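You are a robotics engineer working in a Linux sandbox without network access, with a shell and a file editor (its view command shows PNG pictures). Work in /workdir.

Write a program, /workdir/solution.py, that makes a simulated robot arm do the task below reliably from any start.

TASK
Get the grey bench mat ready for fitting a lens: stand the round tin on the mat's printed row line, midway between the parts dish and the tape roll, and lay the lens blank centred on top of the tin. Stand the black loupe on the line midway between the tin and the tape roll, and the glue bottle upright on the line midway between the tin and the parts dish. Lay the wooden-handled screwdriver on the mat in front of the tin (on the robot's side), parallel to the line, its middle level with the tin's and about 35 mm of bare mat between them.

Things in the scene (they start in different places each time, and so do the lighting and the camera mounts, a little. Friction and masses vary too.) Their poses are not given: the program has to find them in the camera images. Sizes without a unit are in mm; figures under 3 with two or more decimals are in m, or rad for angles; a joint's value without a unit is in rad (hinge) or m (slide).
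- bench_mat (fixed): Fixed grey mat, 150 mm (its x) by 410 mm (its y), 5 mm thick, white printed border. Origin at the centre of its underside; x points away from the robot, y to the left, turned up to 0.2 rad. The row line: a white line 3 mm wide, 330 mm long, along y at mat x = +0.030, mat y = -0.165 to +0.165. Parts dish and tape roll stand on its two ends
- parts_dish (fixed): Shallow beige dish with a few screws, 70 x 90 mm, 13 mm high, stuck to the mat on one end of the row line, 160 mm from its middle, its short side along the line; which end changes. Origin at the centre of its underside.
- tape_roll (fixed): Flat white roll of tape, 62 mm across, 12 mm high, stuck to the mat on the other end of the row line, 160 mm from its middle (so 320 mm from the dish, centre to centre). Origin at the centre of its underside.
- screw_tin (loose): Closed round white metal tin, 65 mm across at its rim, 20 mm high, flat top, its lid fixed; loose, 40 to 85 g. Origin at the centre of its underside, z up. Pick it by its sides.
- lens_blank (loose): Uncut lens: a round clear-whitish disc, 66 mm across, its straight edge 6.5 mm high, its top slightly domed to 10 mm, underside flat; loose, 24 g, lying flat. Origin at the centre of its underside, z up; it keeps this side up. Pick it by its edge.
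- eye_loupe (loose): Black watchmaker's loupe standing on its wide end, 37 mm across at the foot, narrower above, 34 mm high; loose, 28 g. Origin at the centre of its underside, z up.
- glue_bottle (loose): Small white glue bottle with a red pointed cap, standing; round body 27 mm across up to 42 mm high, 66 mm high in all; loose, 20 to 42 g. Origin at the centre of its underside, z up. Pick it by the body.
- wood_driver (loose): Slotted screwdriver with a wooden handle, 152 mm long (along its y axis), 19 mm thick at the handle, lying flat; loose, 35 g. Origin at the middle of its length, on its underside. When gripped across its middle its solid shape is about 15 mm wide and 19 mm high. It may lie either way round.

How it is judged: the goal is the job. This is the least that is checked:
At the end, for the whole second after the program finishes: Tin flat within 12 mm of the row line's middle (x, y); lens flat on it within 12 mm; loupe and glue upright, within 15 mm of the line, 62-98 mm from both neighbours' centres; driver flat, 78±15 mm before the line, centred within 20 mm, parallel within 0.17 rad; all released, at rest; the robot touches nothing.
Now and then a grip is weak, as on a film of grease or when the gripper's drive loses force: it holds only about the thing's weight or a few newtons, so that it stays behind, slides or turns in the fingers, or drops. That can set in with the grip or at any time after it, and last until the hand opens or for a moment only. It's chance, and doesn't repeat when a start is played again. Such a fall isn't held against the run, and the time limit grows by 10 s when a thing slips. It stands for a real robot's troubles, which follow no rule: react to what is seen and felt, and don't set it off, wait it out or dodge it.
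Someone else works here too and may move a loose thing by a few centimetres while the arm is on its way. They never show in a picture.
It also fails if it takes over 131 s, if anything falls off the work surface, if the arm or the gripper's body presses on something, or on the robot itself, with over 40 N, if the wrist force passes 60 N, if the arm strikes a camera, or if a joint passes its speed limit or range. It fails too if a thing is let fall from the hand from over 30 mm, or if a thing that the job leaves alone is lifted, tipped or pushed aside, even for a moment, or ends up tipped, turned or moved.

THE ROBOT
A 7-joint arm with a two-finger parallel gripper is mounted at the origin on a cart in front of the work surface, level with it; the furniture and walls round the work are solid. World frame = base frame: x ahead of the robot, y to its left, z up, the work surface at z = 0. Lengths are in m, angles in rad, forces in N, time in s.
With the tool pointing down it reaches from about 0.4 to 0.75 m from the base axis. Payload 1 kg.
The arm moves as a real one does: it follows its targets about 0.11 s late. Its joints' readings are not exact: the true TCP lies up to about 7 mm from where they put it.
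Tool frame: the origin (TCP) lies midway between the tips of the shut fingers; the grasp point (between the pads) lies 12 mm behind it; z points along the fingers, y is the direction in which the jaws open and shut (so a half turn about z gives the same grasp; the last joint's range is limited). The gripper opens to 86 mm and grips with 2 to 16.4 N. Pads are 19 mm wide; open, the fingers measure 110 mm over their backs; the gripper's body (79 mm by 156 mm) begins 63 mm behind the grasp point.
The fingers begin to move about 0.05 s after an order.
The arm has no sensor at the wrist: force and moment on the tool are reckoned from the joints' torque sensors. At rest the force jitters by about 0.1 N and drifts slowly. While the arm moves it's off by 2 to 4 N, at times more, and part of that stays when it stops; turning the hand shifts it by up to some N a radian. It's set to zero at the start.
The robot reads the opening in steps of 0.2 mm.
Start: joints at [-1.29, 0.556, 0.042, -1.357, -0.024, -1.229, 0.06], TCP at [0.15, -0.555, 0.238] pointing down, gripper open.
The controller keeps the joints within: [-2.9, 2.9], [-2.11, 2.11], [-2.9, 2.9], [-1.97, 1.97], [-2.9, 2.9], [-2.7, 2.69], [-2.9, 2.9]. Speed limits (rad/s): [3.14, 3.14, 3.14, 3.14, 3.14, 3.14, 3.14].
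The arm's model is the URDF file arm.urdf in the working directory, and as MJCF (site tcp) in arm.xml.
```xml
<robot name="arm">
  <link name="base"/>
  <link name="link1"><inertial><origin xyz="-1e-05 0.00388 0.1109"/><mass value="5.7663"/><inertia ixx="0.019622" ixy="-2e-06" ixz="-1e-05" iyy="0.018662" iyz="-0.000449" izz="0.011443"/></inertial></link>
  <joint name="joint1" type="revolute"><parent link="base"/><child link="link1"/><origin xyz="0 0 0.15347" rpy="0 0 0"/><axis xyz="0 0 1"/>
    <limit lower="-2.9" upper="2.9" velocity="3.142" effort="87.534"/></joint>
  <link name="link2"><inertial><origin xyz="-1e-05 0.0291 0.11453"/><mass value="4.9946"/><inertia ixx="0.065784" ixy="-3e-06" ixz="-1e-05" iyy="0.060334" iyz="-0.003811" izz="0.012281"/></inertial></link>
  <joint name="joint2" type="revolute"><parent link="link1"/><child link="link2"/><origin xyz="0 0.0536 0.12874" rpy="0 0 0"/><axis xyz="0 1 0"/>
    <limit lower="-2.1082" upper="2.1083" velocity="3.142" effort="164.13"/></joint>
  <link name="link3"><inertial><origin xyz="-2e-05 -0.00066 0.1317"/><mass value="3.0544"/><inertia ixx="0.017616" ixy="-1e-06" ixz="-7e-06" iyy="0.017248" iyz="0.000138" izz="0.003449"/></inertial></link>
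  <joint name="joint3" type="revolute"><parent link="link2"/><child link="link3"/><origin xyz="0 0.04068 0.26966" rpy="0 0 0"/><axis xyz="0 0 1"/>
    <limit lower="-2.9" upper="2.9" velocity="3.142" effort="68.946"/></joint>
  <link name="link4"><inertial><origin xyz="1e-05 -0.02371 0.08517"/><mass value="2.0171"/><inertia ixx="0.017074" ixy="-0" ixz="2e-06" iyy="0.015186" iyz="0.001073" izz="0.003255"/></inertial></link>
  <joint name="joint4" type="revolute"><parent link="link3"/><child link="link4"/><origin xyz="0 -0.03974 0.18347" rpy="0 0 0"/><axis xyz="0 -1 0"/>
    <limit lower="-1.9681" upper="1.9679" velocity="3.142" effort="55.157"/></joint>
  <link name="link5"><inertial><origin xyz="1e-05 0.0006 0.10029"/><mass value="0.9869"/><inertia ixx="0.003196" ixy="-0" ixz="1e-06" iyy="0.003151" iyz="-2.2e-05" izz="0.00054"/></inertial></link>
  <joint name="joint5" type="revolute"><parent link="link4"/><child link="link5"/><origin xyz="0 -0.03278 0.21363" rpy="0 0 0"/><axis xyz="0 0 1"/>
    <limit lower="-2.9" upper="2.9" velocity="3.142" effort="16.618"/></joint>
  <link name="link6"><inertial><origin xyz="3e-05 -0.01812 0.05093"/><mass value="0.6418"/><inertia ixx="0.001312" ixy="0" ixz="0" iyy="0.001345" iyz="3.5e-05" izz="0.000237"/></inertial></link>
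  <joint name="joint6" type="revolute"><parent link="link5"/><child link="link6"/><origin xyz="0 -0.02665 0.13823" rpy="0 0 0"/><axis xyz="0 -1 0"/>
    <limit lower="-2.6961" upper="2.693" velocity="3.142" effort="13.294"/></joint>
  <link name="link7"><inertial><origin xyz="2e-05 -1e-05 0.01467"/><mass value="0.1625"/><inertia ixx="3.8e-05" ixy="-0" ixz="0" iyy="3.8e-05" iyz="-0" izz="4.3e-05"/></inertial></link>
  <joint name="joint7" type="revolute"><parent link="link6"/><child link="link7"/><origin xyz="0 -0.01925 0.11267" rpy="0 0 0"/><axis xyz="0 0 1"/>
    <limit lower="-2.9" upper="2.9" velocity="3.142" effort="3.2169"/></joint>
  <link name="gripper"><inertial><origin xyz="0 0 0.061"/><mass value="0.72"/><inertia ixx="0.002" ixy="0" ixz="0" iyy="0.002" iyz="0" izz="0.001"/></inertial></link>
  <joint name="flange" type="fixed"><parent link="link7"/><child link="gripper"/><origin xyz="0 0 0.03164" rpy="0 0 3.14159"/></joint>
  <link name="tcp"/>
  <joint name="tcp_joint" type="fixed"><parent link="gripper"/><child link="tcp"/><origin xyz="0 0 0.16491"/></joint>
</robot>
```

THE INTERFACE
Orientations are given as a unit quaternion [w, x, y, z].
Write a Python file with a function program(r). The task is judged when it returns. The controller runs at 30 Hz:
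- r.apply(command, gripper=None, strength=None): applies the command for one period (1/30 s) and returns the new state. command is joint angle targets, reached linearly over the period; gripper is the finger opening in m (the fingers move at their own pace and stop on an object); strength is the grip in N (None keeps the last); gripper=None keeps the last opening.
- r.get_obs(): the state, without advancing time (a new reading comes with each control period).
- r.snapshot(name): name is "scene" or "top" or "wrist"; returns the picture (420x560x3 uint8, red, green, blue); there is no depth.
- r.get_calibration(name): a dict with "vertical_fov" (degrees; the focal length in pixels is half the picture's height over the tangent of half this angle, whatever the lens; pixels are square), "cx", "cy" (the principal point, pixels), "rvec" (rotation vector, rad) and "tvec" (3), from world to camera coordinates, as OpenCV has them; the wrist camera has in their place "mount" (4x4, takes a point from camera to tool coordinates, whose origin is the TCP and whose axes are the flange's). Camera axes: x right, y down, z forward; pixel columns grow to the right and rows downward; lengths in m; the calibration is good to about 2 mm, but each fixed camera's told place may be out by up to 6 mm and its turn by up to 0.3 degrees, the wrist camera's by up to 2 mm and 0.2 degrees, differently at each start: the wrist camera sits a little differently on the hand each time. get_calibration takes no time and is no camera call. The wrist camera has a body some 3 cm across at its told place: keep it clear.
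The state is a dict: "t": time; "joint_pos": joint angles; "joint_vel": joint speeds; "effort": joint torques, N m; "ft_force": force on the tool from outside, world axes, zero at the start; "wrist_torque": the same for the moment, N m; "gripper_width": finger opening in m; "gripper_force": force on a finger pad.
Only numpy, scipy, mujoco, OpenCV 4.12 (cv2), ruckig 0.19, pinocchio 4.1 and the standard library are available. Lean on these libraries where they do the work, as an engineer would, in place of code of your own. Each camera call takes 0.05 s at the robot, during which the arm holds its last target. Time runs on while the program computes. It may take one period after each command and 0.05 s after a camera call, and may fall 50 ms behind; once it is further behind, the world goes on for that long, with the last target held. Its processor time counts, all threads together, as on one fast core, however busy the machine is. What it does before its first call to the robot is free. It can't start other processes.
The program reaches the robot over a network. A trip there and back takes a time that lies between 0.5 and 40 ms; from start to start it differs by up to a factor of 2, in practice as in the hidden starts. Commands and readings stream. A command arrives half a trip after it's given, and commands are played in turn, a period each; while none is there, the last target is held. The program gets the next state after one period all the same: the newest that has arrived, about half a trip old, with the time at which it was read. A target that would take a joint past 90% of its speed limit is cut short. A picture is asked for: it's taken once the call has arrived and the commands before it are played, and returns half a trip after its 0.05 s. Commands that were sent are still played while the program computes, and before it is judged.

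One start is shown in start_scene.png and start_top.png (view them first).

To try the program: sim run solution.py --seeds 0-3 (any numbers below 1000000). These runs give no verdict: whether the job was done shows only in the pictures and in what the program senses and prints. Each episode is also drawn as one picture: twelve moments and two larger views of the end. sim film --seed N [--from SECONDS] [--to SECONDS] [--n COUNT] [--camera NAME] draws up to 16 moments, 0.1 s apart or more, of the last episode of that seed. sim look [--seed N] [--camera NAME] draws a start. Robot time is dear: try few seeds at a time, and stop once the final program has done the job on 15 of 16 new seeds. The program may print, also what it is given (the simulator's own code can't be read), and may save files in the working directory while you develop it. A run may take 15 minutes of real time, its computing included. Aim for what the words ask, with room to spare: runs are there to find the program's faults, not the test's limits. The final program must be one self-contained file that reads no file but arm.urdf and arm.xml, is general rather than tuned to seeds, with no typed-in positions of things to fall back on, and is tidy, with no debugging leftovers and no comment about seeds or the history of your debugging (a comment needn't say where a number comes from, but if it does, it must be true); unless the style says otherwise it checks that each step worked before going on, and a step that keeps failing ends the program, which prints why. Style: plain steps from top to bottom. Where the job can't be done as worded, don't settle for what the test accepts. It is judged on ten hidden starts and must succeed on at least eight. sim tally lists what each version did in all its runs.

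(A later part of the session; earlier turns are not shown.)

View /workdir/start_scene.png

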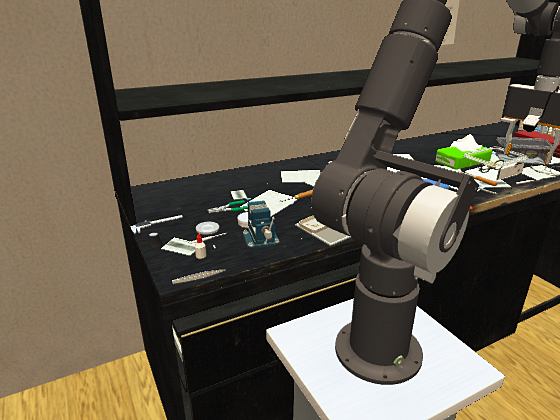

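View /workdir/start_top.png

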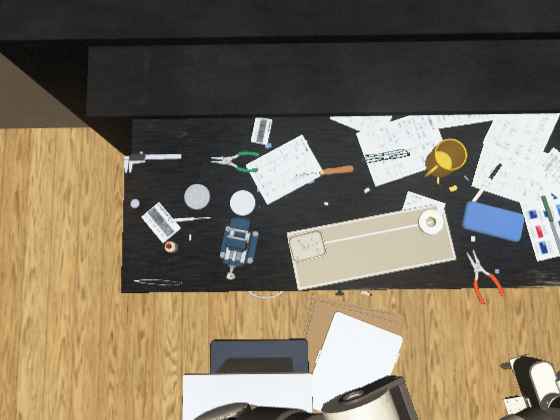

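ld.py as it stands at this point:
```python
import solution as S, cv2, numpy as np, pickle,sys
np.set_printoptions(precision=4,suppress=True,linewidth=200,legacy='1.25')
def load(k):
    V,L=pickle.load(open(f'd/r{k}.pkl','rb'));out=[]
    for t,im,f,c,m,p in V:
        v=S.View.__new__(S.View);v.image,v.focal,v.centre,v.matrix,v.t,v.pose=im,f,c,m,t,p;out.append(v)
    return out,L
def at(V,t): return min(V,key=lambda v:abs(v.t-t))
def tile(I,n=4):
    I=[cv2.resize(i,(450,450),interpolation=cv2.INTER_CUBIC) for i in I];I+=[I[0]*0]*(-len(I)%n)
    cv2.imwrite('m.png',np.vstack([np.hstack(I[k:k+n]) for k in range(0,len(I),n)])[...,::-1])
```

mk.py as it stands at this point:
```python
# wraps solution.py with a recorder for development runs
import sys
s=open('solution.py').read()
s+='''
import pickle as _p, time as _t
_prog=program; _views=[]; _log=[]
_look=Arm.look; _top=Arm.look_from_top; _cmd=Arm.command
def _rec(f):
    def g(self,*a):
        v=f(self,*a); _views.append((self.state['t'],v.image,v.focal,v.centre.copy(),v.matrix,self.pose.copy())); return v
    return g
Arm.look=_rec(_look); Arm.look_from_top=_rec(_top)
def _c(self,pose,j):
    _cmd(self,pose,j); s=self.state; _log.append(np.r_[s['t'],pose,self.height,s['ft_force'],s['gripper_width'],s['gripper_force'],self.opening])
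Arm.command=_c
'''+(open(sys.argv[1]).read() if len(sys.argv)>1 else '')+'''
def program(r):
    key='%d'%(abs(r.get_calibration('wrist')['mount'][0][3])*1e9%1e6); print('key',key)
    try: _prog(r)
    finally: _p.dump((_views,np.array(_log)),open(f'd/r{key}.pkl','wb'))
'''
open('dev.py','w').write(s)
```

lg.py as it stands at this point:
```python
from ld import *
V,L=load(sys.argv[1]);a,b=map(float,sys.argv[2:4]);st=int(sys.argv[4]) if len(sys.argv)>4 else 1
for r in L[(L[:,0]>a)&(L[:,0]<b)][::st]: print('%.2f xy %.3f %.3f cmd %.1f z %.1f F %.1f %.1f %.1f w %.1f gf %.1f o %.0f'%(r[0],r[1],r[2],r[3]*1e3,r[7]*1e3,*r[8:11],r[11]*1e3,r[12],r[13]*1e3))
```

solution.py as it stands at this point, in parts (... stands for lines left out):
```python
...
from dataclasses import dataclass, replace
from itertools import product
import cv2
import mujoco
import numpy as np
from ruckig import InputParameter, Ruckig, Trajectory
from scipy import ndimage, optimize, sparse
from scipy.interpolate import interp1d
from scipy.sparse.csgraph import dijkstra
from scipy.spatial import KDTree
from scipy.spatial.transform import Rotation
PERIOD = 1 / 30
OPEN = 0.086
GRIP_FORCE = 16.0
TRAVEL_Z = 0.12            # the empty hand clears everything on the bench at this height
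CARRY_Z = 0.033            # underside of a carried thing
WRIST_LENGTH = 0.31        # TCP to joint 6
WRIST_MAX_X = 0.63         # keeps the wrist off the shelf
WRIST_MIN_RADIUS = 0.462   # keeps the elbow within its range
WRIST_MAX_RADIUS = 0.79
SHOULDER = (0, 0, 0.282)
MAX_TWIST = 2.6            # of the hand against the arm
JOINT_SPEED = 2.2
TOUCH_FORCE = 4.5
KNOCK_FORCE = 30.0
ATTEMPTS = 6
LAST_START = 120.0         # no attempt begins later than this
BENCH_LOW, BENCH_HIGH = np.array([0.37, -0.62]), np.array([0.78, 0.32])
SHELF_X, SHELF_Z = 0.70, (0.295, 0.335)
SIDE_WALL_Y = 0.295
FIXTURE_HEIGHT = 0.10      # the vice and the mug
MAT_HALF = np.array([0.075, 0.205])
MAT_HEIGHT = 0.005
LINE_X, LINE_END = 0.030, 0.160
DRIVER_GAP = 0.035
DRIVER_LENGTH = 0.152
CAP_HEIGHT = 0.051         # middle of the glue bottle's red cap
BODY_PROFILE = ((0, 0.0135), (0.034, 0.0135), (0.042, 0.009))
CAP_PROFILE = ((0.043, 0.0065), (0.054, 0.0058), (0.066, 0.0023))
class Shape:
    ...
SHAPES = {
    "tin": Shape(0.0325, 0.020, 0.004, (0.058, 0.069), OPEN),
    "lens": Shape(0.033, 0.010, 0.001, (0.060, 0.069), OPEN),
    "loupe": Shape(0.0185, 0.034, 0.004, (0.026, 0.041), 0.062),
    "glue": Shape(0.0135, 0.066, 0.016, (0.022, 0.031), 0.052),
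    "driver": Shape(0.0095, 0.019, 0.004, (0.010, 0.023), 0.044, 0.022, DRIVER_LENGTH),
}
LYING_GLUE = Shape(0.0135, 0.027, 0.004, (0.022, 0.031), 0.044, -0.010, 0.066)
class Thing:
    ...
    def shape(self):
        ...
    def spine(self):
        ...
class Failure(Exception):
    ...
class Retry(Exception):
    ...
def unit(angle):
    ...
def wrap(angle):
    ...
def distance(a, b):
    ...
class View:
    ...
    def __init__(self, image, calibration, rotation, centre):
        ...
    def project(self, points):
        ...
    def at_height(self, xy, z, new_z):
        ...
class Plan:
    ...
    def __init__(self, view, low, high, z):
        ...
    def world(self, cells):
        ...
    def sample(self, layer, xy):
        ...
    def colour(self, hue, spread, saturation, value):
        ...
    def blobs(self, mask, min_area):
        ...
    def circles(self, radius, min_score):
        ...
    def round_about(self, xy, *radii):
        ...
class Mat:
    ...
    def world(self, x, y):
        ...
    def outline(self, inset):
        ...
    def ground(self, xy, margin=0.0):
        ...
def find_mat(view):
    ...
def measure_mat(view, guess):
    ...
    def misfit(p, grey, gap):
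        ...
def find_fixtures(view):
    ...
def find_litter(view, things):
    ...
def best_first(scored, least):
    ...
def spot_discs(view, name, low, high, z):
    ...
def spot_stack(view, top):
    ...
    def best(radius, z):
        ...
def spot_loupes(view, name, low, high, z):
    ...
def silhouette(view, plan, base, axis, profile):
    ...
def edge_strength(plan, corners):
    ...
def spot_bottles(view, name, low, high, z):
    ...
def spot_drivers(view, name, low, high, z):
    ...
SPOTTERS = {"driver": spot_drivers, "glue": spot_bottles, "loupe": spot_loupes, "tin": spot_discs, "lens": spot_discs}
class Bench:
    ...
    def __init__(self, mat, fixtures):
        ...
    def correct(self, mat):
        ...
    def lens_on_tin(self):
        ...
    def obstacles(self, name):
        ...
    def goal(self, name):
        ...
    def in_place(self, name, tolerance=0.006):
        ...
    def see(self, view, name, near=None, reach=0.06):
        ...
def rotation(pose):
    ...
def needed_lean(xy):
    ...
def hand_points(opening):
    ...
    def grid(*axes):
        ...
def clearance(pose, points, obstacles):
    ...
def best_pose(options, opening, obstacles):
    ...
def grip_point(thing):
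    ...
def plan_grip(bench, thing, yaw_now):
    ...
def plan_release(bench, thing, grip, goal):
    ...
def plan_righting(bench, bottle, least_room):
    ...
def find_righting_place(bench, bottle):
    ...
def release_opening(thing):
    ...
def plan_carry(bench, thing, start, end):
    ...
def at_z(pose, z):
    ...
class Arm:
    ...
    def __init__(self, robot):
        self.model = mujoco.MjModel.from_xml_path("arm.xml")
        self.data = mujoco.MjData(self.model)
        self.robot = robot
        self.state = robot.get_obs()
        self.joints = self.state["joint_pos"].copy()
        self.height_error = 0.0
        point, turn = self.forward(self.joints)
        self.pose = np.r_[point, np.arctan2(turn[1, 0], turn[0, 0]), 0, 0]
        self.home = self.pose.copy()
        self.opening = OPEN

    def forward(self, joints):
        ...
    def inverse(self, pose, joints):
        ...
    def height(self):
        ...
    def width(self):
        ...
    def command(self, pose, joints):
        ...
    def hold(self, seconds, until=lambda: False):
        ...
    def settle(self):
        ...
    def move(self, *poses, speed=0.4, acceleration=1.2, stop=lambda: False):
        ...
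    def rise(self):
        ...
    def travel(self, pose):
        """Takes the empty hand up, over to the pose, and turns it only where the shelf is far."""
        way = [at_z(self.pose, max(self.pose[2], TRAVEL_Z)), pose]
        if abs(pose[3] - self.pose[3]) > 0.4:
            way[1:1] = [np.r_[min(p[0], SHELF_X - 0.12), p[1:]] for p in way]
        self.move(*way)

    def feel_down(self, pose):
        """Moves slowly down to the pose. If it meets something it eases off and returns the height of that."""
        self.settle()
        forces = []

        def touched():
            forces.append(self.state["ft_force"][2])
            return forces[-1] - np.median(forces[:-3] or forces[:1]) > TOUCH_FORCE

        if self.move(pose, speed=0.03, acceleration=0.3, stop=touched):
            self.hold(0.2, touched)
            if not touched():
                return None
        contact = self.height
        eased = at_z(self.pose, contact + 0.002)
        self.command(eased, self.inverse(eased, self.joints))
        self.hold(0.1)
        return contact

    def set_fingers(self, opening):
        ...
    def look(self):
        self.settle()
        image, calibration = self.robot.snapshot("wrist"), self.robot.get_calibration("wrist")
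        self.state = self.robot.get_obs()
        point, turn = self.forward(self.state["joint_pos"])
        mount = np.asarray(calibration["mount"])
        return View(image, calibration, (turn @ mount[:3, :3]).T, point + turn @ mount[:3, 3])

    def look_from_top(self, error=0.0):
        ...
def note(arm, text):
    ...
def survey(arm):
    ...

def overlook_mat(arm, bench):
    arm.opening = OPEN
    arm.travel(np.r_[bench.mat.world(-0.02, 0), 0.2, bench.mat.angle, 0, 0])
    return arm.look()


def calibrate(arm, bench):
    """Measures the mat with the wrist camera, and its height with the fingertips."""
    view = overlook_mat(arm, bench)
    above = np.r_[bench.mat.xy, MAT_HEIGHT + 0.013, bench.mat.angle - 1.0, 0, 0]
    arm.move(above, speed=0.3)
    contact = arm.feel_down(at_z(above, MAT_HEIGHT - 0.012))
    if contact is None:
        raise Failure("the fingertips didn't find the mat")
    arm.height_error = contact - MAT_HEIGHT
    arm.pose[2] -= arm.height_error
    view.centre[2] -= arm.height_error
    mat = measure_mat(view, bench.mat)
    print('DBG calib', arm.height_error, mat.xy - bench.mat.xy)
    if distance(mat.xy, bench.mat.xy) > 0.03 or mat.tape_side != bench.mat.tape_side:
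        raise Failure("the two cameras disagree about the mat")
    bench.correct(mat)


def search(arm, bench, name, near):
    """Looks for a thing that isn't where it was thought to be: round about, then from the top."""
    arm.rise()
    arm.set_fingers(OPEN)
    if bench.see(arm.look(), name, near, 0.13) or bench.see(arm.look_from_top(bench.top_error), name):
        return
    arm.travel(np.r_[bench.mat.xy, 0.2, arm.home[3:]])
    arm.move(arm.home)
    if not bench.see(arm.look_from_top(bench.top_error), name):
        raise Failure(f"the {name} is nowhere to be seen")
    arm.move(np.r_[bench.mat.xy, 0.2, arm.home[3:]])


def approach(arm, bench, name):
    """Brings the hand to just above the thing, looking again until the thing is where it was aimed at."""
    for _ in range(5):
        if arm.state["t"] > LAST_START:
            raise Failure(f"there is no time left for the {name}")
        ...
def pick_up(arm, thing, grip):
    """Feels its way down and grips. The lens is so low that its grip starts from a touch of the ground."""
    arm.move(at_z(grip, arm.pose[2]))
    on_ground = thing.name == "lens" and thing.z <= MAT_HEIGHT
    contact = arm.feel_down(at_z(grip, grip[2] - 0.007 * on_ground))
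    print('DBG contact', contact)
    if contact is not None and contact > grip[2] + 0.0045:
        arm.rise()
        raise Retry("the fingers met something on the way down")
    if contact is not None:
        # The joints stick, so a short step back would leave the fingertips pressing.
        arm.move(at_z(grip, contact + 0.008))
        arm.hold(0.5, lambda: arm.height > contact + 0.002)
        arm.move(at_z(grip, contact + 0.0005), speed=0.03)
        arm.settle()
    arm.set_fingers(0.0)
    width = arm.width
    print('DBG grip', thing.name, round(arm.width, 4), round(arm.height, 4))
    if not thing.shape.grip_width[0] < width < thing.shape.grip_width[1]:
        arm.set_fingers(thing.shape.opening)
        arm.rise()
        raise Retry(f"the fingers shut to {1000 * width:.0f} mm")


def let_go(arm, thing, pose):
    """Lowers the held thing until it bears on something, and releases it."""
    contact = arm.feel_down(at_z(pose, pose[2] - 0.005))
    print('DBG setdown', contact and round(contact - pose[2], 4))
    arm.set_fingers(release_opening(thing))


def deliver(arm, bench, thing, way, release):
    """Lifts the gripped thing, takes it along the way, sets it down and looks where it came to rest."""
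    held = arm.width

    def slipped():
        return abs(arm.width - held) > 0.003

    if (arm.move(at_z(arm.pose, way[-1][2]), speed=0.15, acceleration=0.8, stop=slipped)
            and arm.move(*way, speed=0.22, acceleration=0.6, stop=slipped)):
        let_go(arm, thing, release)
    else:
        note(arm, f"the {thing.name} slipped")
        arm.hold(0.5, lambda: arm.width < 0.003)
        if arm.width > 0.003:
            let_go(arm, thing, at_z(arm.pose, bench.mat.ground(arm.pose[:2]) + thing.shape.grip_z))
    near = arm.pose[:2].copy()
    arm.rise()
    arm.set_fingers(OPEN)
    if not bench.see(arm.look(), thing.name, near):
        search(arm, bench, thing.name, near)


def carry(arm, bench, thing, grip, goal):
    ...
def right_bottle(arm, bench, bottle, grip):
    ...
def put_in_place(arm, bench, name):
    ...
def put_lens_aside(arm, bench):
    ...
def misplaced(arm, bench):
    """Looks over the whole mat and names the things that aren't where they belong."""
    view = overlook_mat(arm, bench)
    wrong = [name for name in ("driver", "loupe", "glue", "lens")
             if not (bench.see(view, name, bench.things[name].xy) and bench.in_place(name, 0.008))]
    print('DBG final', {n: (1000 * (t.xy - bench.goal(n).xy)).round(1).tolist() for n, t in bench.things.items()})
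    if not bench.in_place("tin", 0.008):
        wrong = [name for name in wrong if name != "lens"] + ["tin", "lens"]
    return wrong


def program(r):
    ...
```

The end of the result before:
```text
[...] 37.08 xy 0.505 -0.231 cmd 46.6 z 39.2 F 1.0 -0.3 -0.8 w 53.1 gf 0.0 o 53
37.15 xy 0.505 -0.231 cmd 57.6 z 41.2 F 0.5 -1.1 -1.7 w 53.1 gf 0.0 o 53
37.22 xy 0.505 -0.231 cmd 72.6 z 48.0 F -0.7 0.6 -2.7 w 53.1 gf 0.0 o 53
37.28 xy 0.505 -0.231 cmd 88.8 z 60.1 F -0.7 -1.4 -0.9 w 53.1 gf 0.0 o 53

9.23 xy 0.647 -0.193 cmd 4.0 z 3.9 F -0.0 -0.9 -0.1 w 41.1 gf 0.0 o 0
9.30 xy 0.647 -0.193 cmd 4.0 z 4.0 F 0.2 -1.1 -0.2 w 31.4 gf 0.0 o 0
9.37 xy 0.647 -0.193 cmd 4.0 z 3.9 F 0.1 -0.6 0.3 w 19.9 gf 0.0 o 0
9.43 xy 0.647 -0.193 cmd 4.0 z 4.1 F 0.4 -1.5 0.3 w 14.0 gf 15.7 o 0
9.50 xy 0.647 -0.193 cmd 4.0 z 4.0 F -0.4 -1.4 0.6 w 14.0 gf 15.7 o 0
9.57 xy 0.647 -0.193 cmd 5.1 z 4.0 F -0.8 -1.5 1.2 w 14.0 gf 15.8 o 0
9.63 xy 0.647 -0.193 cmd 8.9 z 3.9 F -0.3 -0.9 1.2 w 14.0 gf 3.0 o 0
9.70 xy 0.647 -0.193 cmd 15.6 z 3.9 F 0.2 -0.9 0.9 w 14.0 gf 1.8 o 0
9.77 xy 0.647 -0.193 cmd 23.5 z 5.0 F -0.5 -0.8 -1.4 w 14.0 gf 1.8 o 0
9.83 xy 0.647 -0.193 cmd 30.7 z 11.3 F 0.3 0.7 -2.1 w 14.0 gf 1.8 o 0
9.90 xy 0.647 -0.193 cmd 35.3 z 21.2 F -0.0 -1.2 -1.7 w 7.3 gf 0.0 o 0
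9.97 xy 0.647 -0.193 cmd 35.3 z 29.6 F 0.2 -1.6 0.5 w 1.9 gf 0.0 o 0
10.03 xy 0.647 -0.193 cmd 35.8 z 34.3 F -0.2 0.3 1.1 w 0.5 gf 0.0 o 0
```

```bash
cd /workdir; cat > t9.py <<'E'
from ld import *
import glob
S.print=lambda *a:0
for f in sorted(glob.glob('d/r53*.pkl'))+['d/r960018.pkl']:
  V,L=load(f[3:-4]);print(f)
  g=S.measure_mat(V[0],S.find_mat(V[0]));V[1].centre[2]+=.0028;m=S.measure_mat(V[1],g)
  for v in V[2:]:
    if v.centre[2]<.5 and v.pose[2]>.1 and m.ground(v.pose[:2]):
        k=S.measure_mat(v,m);d=k.xy-m.xy;print('%.1f'%v.t,v.pose[:4].round(2),'dx %.1f dy %.1f da %.3f'%(1e3*d@S.unit(m.angle),1e3*d@S.unit(m.angle+1.57),k.angle-m.angle))
E
python3 t9.py
```

```text
d/r535169.pkl
20.9 [ 0.41 -0.32  0.12 -1.74] dx 3.0 dy 0.8 da 0.002
30.0 [ 0.53 -0.22  0.12 -0.95] dx 1.3 dy 1.5 da -0.002
31.1 [ 0.54 -0.23  0.12 -1.6 ] dx 2.6 dy 1.8 da 0.002
38.2 [ 0.51 -0.23  0.12 -1.6 ] dx 2.7 dy 1.5 da 0.000
50.3 [ 0.49 -0.31  0.12 -1.12] dx 2.5 dy 2.8 da 0.001
64.1 [ 0.48 -0.39  0.12 -1.6 ] dx 3.5 dy 0.9 da 0.002
83.4 [ 0.49 -0.31  0.12 -0.96] dx 2.4 dy 2.8 da 0.001
84.6 [ 0.44 -0.3   0.2  -0.17] dx -0.5 dy -0.4 da 0.001
d/r535322.pkl
15.4 [ 0.41 -0.33  0.12 -1.54] dx 2.1 dy -16.3 da -0.002
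27.1 [ 0.49 -0.31  0.12  0.16] dx -0.1 dy -2.2 da -0.001
80.4 [ 0.49 -0.39  0.12 -1.44] dx 1.0 dy -3.3 da -0.005
93.2 [ 0.48 -0.23  0.12 -2.08] dx 3.3 dy -2.0 da -0.001
104.8 [ 0.49 -0.31  0.12 -1.76] dx 1.8 dy 1.2 da -0.002
106.5 [ 0.44 -0.31  0.2   0.03] dx -0.4 dy -0.1 da 0.002
d/r536289.pkl
15.1 [ 0.43 -0.27  0.12 -1.39] dx 5.4 dy 4.1 da 0.000
25.4 [ 0.49 -0.16  0.12 -0.64] dx 2.7 dy 0.8 da 0.002
37.3 [ 0.52 -0.32  0.12 -1.28] dx 4.6 dy -20.9 da 0.001
49.0 [ 0.52 -0.23  0.12 -0.96] dx 3.8 dy 0.9 da 0.006
61.0 [ 0.5  -0.24  0.12 -0.96] dx 4.1 dy 1.8 da 0.003
62.5 [ 0.45 -0.25  0.2   0.18] dx -0.5 dy -0.0 da 0.000
63.7 [ 0.5  -0.24  0.12  0.8 ] dx -0.3 dy -2.3 da 0.003
71.8 [ 0.46 -0.4   0.12  0.32] dx 1.9 dy 2.6 da 0.002
73.2 [ 0.52 -0.23  0.12  1.28] dx -0.8 dy -2.9 da 0.002
80.3 [ 0.5  -0.24  0.12  1.28] dx 0.4 dy -4.5 da -0.002
81.7 [ 0.46 -0.4   0.12  0.16] dx 1.8 dy 2.8 da 0.001
90.4 [ 0.5  -0.24  0.12 -0.48] dx 3.8 dy 1.4 da 0.002
91.6 [ 0.45 -0.25  0.2   0.18] dx -0.7 dy 0.1 da 0.001
d/r536987.pkl
12.5 [ 0.55 -0.23  0.12 -1.7 ] dx 2.1 dy -1.7 da 0.001
12.9 [ 0.55 -0.23  0.12 -1.7 ] dx 2.2 dy -1.7 da 0.001
22.2 [ 0.44 -0.3   0.12 -1.74] dx 1.4 dy -19.1 da 0.002
31.1 [ 0.57 -0.19  0.12 -0.88] dx 1.6 dy -1.5 da -0.000
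41.0 [ 0.53 -0.21  0.12  0.64] dx -0.1 dy -1.1 da -0.001
51.6 [ 0.53 -0.31  0.12 -0.78] dx 1.3 dy 0.5 da 0.000
60.6 [ 0.52 -0.29  0.12  0.48] dx 0.2 dy -0.6 da 0.002
74.2 [ 0.51 -0.37  0.12  1.28] dx -0.7 dy -0.5 da 0.001
92.8 [ 0.52 -0.29  0.12  1.28] dx -0.2 dy -0.5 da -0.000
94.4 [ 0.47 -0.28  0.2  -0.17] dx -0.6 dy -0.9 da -0.001
d/r960018.pkl
15.4 [ 0.44 -0.33  0.12 -1.46] dx 0.9 dy 7.1 da 0.000
27.1 [ 0.51 -0.22  0.12 -1.44] dx 0.5 dy 0.1 da 0.001
39.3 [ 0.53 -0.38  0.12 -1.44] dx 0.7 dy 0.6 da -0.001
39.8 [ 0.53 -0.38  0.12 -1.44] dx 0.7 dy 0.6 da -0.001
57.2 [ 0.52 -0.3   0.12 -0.96] dx 0.3 dy 0.3 da -0.001
69.0 [ 0.52 -0.3   0.12 -0.96] dx 0.5 dy 0.5 da -0.001
70.4 [ 0.47 -0.31  0.2   0.11] dx -0.8 dy -0.6 da -0.001
```

```bash
cd /workdir; python3 - <<'E'
s=open('solution.py').read()
def rep(a,b):
    global s
    assert s.count(a)==1,(s.count(a),a)
    s=s.replace(a,b)
def cut(a,b,new):
    global s
    i=s.index(a);j=s.index(b,i);s=s[:i]+new+s[j:]
cut("def calibrate(","def search(",'''def calibrate(arm, bench):
    """Measures the mat's height with the fingertips, and its place with the wrist camera.

    The camera's mounting error turns with the hand, so two looks a quarter turn apart reveal it.
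    """
    views, turns = [overlook_mat(arm, bench)], [rotation(arm.pose)[:2, :2]]
    arm.move(np.r_[bench.mat.world(0, -0.07), OVERLOOK_Z, bench.mat.angle - np.pi / 2, 0, 0])
    views.append(arm.look())
    turns.append(rotation(arm.pose)[:2, :2])

    arm.move(np.r_[bench.mat.xy, MAT_HEIGHT + 0.013, arm.pose[3:]], speed=0.3)
    contact = arm.feel_down(at_z(arm.pose, MAT_HEIGHT - 0.012))
    if contact is None:
        raise Failure("the fingertips didn't find the mat")
    arm.height_error = contact - MAT_HEIGHT
    arm.pose[2] -= arm.height_error
    for view in views:
        view.centre[2] -= arm.height_error

    mat = measure_mat(views[0], bench.mat)
    if distance(mat.xy, bench.mat.xy) > 0.03 or mat.tape_side != bench.mat.tape_side:
        raise Failure("the two cameras disagree about the mat")
    error = np.linalg.solve(turns[0] - turns[1], mat.xy - measure_mat(views[1], mat).xy)
    print('DBG calib', round(arm.height_error, 4), (mat.xy - bench.mat.xy).round(4), error.round(4))
    if distance(error, 0) < 0.007:
        arm.camera_error[:2] = error
        mat.xy = mat.xy - turns[0] @ error
    bench.correct(mat)


''')
rep("bench.mat.world(-0.02, 0), 0.2,","bench.mat.world(-0.02, 0), OVERLOOK_Z,")
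s=s.replace("bench.mat.xy, 0.2, arm.home","bench.mat.xy, OVERLOOK_Z, arm.home")
rep("CARRY_Z = ","OVERLOOK_Z = 0.20          # the wrist camera sees the whole mat from this height\nCARRY_Z = ")
rep("        self.height_error = 0.0\n","        self.height_error, self.camera_error = 0.0, np.zeros(3)\n")
rep("point + turn @ mount[:3, 3])","point + turn @ (mount[:3, 3] - self.camera_error))")
rep("def feel_down(self, pose):","def feel_down(self, pose, stop=lambda: False):")
rep('''        if self.move(pose, speed=0.03, acceleration=0.3, stop=touched):
            self.hold(0.2, touched)
            if not touched():
                return None
''','''        if self.move(pose, speed=0.03, acceleration=0.3, stop=lambda: touched() or stop()):
            self.hold(0.2, touched)
        if not touched():
            return None
''')
rep("        arm.settle()\n    arm.set_fingers(0.0)","        arm.hold(0.7, lambda: arm.height < contact + 0.0015)\n    arm.set_fingers(0.0)")
cut("def let_go(","def deliver(","")
cut("        let_go(arm, thing, release)\n","    near = arm.pose",'''        contact = arm.feel_down(at_z(release, release[2] - 0.005), slipped)  # DBG2
        print('DBG setdown', contact and round(contact - release[2], 4))
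    if slipped():
        note(arm, f"the {thing.name} slipped")
        arm.hold(0.5, lambda: arm.width < 0.003)
        if arm.width > 0.003:
            arm.feel_down(at_z(arm.pose, bench.mat.ground(arm.pose[:2]) + thing.shape.grip_z))
    arm.set_fingers(release_opening(thing))
''')
rep('''    held = arm.width

    def slipped():
        return abs(arm.width - held) > 0.003

    if (arm.move(at_z(arm.pose, way[-1][2]), speed=0.15, acceleration=0.8, stop=slipped)
            and arm.move(*way, speed=0.22, acceleration=0.6, stop=slipped)):
''','''    held = arm.width

    def slipped():
        return abs(arm.width - held) > 0.003

    arrived = (arm.move(at_z(arm.pose, way[-1][2]), speed=0.15, acceleration=0.8, stop=slipped)
               and arm.move(*way, speed=0.22, acceleration=0.6, stop=slipped))
    if arrived:
''')
rep("    if slipped():\n","    if slipped() or not arrived:\n")
rep('''    view = overlook_mat(arm, bench)
    wrong =''','''    view = overlook_mat(arm, bench)
    print('DBG matfinal', (1000 * (measure_mat(view, bench.mat).xy - bench.mat.xy)).round(1))
    wrong =''')
open('solution.py','w').write(s)
E
python3 mk.py; sim run dev.py --seeds 15,23,24,5,28,18 > r.txt 2>&1; grep -vE 'DBG (disc|mat |carry|driver|loupe|contact None|pose|grip|glue)' r.txt | cut -c1-200
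```

```text
seed 15: ran (72.23 s, 0.94 s of it while the program computed)
  peaks (forces smoothed over 0.04 s; joint_speed as a share of its limit): {'wrist_N': 15.29, 'joint_speed': 0.58}
  printed:
    key 532182
    DBG calib -0.0027 [-0.0078 -0.0036] [-0.0016 -0.0023]
    11.1 s: the driver slipped
    13.1 s: the driver is 213.8 mm from its place
    DBG setdown 0.0008
    22.1 s: the driver is 0.8 mm from its place
    DBG setdown 0.0001
    32.8 s: the tin is 1.0 mm from its place
    DBG setdown 0.0001
    45.0 s: the loupe is 0.4 mm from its place
    DBG setdown 0.0026
    57.7 s: the glue is 1.6 mm from its place
    DBG contact -0.0002788676492025176
    DBG setdown -0.0006
    DBG ontin 1.06 0.94 1.33 [ 0.51153499 -0.26542115] [ 0.51117436 -0.26525   ] [ 0.51313037 -0.26488936]
    69.5 s: the lens is 0.6 mm from its place
    DBG matfinal [-1.1 -0.4]
    DBG ontin 1.07 0.61 0.63 [ 0.51097894 -0.26616022] [ 0.50908443 -0.26588083] [ 0.51026413 -0.2647306 ]
    DBG final {'driver': [-2.2, 0.2], 'glue': [-0.5, -0.5], 'loupe': [0.2, -1.0], 'tin': [-0.9, -0.4], 'lens': [0.1, -0.7]}
    70.8 s: the mat is ready
seed 23: ran (68.31 s, 0.83 s of it while the program computed)
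  peaks (forces smoothed over 0.04 s; joint_speed as a share of its limit): {'wrist_N': 14.7, 'joint_speed': 0.62}; upsets: ['screw_tin was moved 27 mm at 17.1 s']
  printed:
    key 533160
    DBG calib -0.0028 [-0.0065  0.0021] [-0.0017 -0.0002]
    DBG setdown 0.001
    16.3 s: the driver is 0.1 mm from its place
    DBG moved tin
    DBG setdown 0.001
    28.8 s: the tin is 1.0 mm from its place
    DBG setdown -0.0006
    40.9 s: the loupe is 1.5 mm from its place
    DBG setdown -0.0
    54.2 s: the glue is 0.9 mm from its place
    DBG contact 0.0008306699946825603
    DBG setdown 0.0006
    DBG ontin 1.0 0.92 1.21 [ 0.51224115 -0.2822525 ] [ 0.51218474 -0.27980684] [ 0.5137424  -0.28375375]
    65.6 s: the lens is 2.0 mm from its place
    DBG matfinal [-0.3 -1. ]
    DBG ontin 1.0 0.8 0.54 [ 0.5111371  -0.28300194] [ 0.51068392 -0.2805771 ] [ 0.5111371  -0.28228612]
    DBG final {'driver': [-2.0, -1.6], 'glue': [-1.1, -3.4], 'loupe': [-0.2, -1.5], 'tin': [0.1, -1.0], 'lens': [-0.5, -2.7]}
    66.8 s: the mat is ready
seed 24: ran (68.42 s, 0.83 s of it while the program computed)
  peaks (forces smoothed over 0.04 s; joint_speed as a share of its limit): {'wrist_N': 15.65, 'joint_speed': 0.63}; upsets: ['screw_tin was moved 35 mm at 18.2 s']
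  printed:
    key 538560
    DBG calib -0.0027 [-0.0014 -0.0061] [ 0.0016 -0.0027]
    DBG setdown 0.0006
    16.1 s: the driver is 1.0 mm from its place
    DBG setdown -0.0004
    28.2 s: the glue is 1.5 mm from its place
    DBG setdown 0.0002
    39.8 s: the loupe is 1.1 mm from its place
    DBG moved tin
    DBG setdown -0.0001
    52.6 s: the tin is 2.5 mm from its place
    DBG contact 0.00027701348776578826
    DBG setdown -0.001
    DBG ontin 1.17 1.09 1.31 [ 0.49548172 -0.29746709] [ 0.49619885 -0.29784339] [ 0.49548172 -0.29906303]
    65.3 s: the lens is 0.2 mm from its place
    DBG matfinal [-0.7 -0.1]
    DBG ontin 1.05 0.79 0.67 [ 0.49318456 -0.29833632] [ 0.49416488 -0.29732653] [ 0.49247059 -0.29833632]
    DBG final {'driver': [-2.4, -1.3], 'glue': [-1.2, -2.7], 'loupe': [-0.9, -1.7], 'tin': [-1.5, -2.0], 'lens': [-2.2, -0.8]}
    67.0 s: the mat is ready
seed 5: ran (66.97 s, 0.8 s of it while the program computed)
  peaks (forces smoothed over 0.04 s; joint_speed as a share of its limit): {'wrist_N': 12.06, 'joint_speed': 0.58}
  printed:
    key 535043
    DBG calib -0.0027 [-0.0043 -0.0038] [ 0.0008 -0.    ]
    DBG setdown 0.0011
    16.1 s: the driver is 1.1 mm from its place
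    DBG setdown -0.0001
    28.1 s: the loupe is 0.5 mm from its place
    DBG setdown -0.0002
    40.8 s: the glue is 0.6 mm from its place
    DBG setdown None
    53.1 s: the tin is 0.8 mm from its place
    DBG contact 0.00015191316572776403
    DBG setdown 0.0003
    DBG ontin 1.09 0.98 1.22 [ 0.51750342 -0.26330909] [ 0.51692233 -0.26048496] [ 0.51805868 -0.26330909]
    64.3 s: the lens is 0.5 mm from its place
    DBG matfinal [-0.5 -0.2]
    DBG ontin 1.05 0.72 0.58 [ 0.51693929 -0.26403179] [ 0.51577825 -0.2622933 ] [ 0.51622546 -0.26331796]
    DBG final {'driver': [-1.6, 0.7], 'glue': [-1.0, 0.2], 'loupe': [-0.9, 0.7], 'tin': [0.7, -0.4], 'lens': [-0.1, -0.8]}
    65.5 s: the mat is ready
seed 28: ran (66.27 s, 0.84 s of it while the program computed)
  peaks (forces smoothed over 0.04 s; joint_speed as a share of its limit): {'wrist_N': 15.27, 'joint_speed': 0.58}
  printed:
    key 539630
    DBG calib -0.0027 [-0.0049 -0.0084] [ 0.0012 -0.0016]
    DBG setdown 0.0011
    16.2 s: the driver is 0.7 mm from its place
    DBG setdown -0.0
    28.4 s: the glue is 0.6 mm from its place
    DBG setdown -0.0007
    40.7 s: the loupe is 0.7 mm from its place
    DBG setdown 0.0003
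    52.8 s: the tin is 0.8 mm from its place
    DBG contact 0.0003351164895886395
    DBG setdown 0.0005
    DBG ontin 1.09 0.88 1.21 [ 0.51797444 -0.25977803] [ 0.51570226 -0.2586923 ] [ 0.51908392 -0.25922329]
    63.6 s: the lens is 1.6 mm from its place
    DBG matfinal [0.2 0.4]
    DBG ontin 1.04 0.69 0.68 [ 0.51733984 -0.25890492] [ 0.51620386 -0.25860367] [ 0.51876234 -0.25890492]
    DBG final {'driver': [-2.3, -2.2], 'glue': [-0.9, -1.5], 'loupe': [-1.3, -0.9], 'tin': [-0.4, 0.7], 'lens': [0.3, -0.4]}
    64.8 s: the mat is ready
seed 18: ran (74.6 s, 0.98 s of it while the program computed)
  peaks (forces smoothed over 0.04 s; joint_speed as a share of its limit): {'wrist_N': 15.95, 'joint_speed': 0.68}; upsets: ['screw_tin was moved 35 mm at 8.0 s']
  printed:
    key 534661
    DBG calib -0.0027 [-0.0099 -0.0088] [-0.0033 -0.0002]
    11.1 s: the driver slipped
    13.1 s: the driver is 235.8 mm from its place
    DBG setdown 0.001
    22.2 s: the driver is 0.8 mm from its place
    DBG moved tin
    DBG setdown 0.0001
    34.3 s: the tin is 1.3 mm from its place
    DBG setdown -0.0007
    47.0 s: the loupe is 1.2 mm from its place
    DBG setdown 0.0004
    60.1 s: the glue is 0.4 mm from its place
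    DBG contact -0.0006015444205048391
    DBG setdown -0.0003
    DBG ontin 1.07 0.99 1.33 [ 0.50225626 -0.27390797] [ 0.50244089 -0.27375281] [ 0.50225626 -0.2755043 ]
    71.6 s: the lens is 0.8 mm from its place
    DBG matfinal [-0.5  0. ]
    DBG ontin 1.05 0.59 0.61 [ 0.50159448 -0.27350554] [ 0.50188953 -0.27248141] [ 0.50159448 -0.27207684]
    DBG final {'driver': [-1.7, -0.0], 'glue': [0.2, 1.9], 'loupe': [-0.1, -1.0], 'tin': [1.2, -0.4], 'lens': [0.0, 0.0]}
    73.1 s: the mat is ready
seed 5 drawn, picture: /workdir/pics/film_25_5.png
seed 15 drawn, picture: /workdir/pics/film_25_15.png
seed 18 drawn, picture: /workdir/pics/film_25_18.png
seed 23 drawn, picture: /workdir/pics/film_25_23.png
seed 24 drawn, picture: /workdir/pics/film_25_24.png
seed 28 drawn, picture: /workdir/pics/film_25_28.png
6 run
```

```bash
cd /workdir; python3 lg.py 532182 10.3 11.2 2; echo; python3 lg.py 534661 10.3 11.2 2; echo; python3 lg.py 535043 49.5 52 3; python3 - <<'E'
from ld import *
import glob
for f in sorted(glob.glob('d/r53*.pkl')):
    V,L=load(f[3:-4]);free=L[:,7]>.045;F=L[:,8:11]
    print(f,np.linalg.norm(F[free],axis=1).max().round(1),np.linalg.norm(F,axis=1).max().round(1))
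E
```

View /workdir/pics/film_25_23.png

```text
10.31 xy 0.643 -0.213 cmd 4.0 z 4.0 F -0.5 0.9 2.2 w 43.9 gf 0.0 o 44
10.38 xy 0.643 -0.213 cmd 4.0 z 3.9 F -0.3 0.7 1.5 w 43.9 gf 0.0 o 0
10.44 xy 0.643 -0.213 cmd 4.0 z 3.9 F -0.5 1.0 1.3 w 41.1 gf 0.0 o 0
10.51 xy 0.643 -0.213 cmd 4.0 z 4.0 F -0.5 0.9 1.7 w 31.4 gf 0.0 o 0
10.57 xy 0.643 -0.213 cmd 4.0 z 3.9 F -0.2 0.8 1.5 w 19.9 gf 0.0 o 0
10.64 xy 0.643 -0.213 cmd 4.0 z 4.0 F 0.3 -0.2 1.0 w 14.0 gf 15.8 o 0
10.71 xy 0.643 -0.213 cmd 4.0 z 3.9 F -0.1 -0.2 0.9 w 14.0 gf 15.8 o 0
10.78 xy 0.643 -0.213 cmd 5.1 z 3.9 F -0.2 0.2 1.3 w 14.0 gf 15.8 o 0
10.84 xy 0.643 -0.213 cmd 8.9 z 3.9 F -0.5 0.1 0.8 w 14.0 gf 5.1 o 0
10.91 xy 0.643 -0.213 cmd 15.6 z 3.9 F -0.9 0.1 0.8 w 14.0 gf 1.6 o 0
10.97 xy 0.643 -0.213 cmd 23.5 z 5.0 F -1.3 -0.6 -0.3 w 14.0 gf 1.4 o 0
11.04 xy 0.643 -0.213 cmd 30.7 z 11.3 F -1.6 0.1 -0.2 w 14.0 gf 1.4 o 0
11.11 xy 0.643 -0.213 cmd 35.3 z 21.1 F 0.4 -0.8 1.4 w 7.4 gf 0.0 o 0
11.18 xy 0.643 -0.213 cmd 35.3 z 29.5 F -0.8 -0.4 1.2 w 1.9 gf 0.0 o 0

10.31 xy 0.652 -0.197 cmd 4.0 z 4.0 F 0.1 -0.3 0.6 w 43.9 gf 0.0 o 44
10.38 xy 0.652 -0.197 cmd 4.0 z 3.9 F 0.3 0.2 0.6 w 43.9 gf 0.0 o 0
10.44 xy 0.652 -0.197 cmd 4.0 z 3.9 F -0.2 0.5 0.5 w 41.1 gf 0.0 o 0
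10.51 xy 0.652 -0.197 cmd 4.0 z 4.0 F 0.2 0.6 0.2 w 31.4 gf 0.0 o 0
10.57 xy 0.652 -0.197 cmd 4.0 z 3.9 F 0.3 0.7 -0.1 w 19.9 gf 0.0 o 0
10.64 xy 0.652 -0.197 cmd 4.0 z 4.1 F 0.1 0.6 -0.6 w 14.2 gf 15.7 o 0
10.71 xy 0.652 -0.197 cmd 4.0 z 3.9 F 0.6 1.6 -0.2 w 14.2 gf 15.7 o 0
10.78 xy 0.652 -0.197 cmd 5.1 z 4.0 F 0.6 1.0 -0.1 w 14.2 gf 15.7 o 0
10.84 xy 0.652 -0.197 cmd 8.9 z 3.9 F 0.4 1.2 -0.3 w 14.0 gf 5.1 o 0
10.91 xy 0.652 -0.197 cmd 15.6 z 3.9 F 1.2 1.0 0.4 w 14.0 gf 0.9 o 0
10.97 xy 0.652 -0.197 cmd 23.5 z 5.0 F 1.0 -1.2 -3.3 w 14.0 gf 0.7 o 0
11.04 xy 0.652 -0.197 cmd 30.7 z 11.3 F 1.1 -0.6 -1.5 w 14.0 gf 0.7 o 0
11.11 xy 0.652 -0.197 cmd 35.3 z 21.1 F 0.8 -0.6 -0.9 w 7.9 gf 0.0 o 0
11.18 xy 0.652 -0.197 cmd 35.3 z 29.5 F 0.5 -0.4 0.6 w 1.9 gf 0.0 o 0

49.52 xy 0.528 -0.262 cmd 37.0 z 37.4 F 2.1 -1.2 -1.0 w 61.3 gf 8.4 o 0
49.62 xy 0.519 -0.263 cmd 37.0 z 38.1 F 1.2 -0.1 0.1 w 61.3 gf 8.4 o 0
49.72 xy 0.516 -0.263 cmd 37.0 z 38.3 F 2.2 -0.9 1.3 w 61.3 gf 8.4 o 0
49.82 xy 0.516 -0.263 cmd 37.0 z 38.0 F 1.9 -1.4 1.0 w 61.3 gf 8.4 o 0
49.92 xy 0.516 -0.263 cmd 37.0 z 37.4 F 2.1 -0.7 0.9 w 61.3 gf 8.4 o 0
50.02 xy 0.516 -0.263 cmd 36.6 z 37.3 F 1.6 -2.1 0.3 w 61.3 gf 8.4 o 0
50.12 xy 0.516 -0.263 cmd 34.3 z 37.1 F 2.0 -1.7 0.1 w 61.3 gf 8.4 o 0
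50.22 xy 0.516 -0.263 cmd 31.4 z 36.8 F 1.1 -1.0 0.9 w 61.3 gf 8.4 o 0
50.32 xy 0.516 -0.263 cmd 28.4 z 36.2 F 1.8 -1.1 1.3 w 61.3 gf 8.4 o 0
50.42 xy 0.516 -0.263 cmd 25.4 z 32.0 F 3.2 -0.5 0.2 w 61.3 gf 8.4 o 0
50.52 xy 0.516 -0.263 cmd 22.4 z 27.5 F 1.5 -0.8 -0.0 w 61.3 gf 8.4 o 0
50.62 xy 0.516 -0.263 cmd 19.4 z 23.8 F 2.7 0.0 -1.1 w 61.3 gf 8.4 o 0
50.72 xy 0.516 -0.263 cmd 16.4 z 20.4 F 2.4 -0.9 -1.3 w 61.3 gf 8.4 o 0
50.82 xy 0.516 -0.263 cmd 13.4 z 17.2 F 1.6 -1.3 0.3 w 61.3 gf 8.4 o 0
50.92 xy 0.516 -0.263 cmd 10.4 z 14.0 F 1.6 0.6 -0.5 w 61.3 gf 8.4 o 0
51.02 xy 0.516 -0.263 cmd 7.4 z 11.3 F 2.1 -1.2 1.1 w 61.3 gf 8.4 o 0
51.12 xy 0.516 -0.263 cmd 4.8 z 8.4 F 2.8 -2.1 1.4 w 61.5 gf 8.4 o 0
51.22 xy 0.516 -0.263 cmd 4.0 z 5.5 F 3.1 -0.9 1.6 w 61.5 gf 8.4 o 0
51.32 xy 0.516 -0.263 cmd 4.0 z 4.7 F 1.9 -1.0 3.1 w 61.5 gf 8.5 o 0
51.42 xy 0.516 -0.263 cmd 4.0 z 4.7 F 1.6 -0.7 4.0 w 61.5 gf 8.5 o 0
51.52 xy 0.516 -0.263 cmd 4.0 z 4.8 F 1.9 -0.6 3.7 w 61.5 gf 8.5 o 81
51.62 xy 0.516 -0.263 cmd 4.0 z 5.1 F 3.6 -0.1 1.9 w 72.8 gf 0.2 o 81
51.72 xy 0.516 -0.263 cmd 4.0 z 5.2 F 2.8 -0.8 2.2 w 79.9 gf 0.0 o 81
51.82 xy 0.516 -0.263 cmd 4.0 z 5.0 F 4.3 -0.8 9.4 w 80.8 gf 5.3 o 81
51.92 xy 0.516 -0.263 cmd 4.5 z 5.0 F 2.9 -1.2 7.8 w 81.0 gf 4.2 o 81
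d/r532182.pkl 6.3 18.4
d/r533160.pkl 7.2 16.5
d/r534661.pkl 4.7 18.1
d/r535043.pkl 5.8 15.8
d/r535169.pkl 5.3 22.3
d/r535322.pkl 5.2 15.0
d/r536289.pkl 9.6 15.6
d/r536987.pkl 8.5 28.5
d/r538560.pkl 4.9 17.4
d/r539630.pkl 4.4 18.4
```

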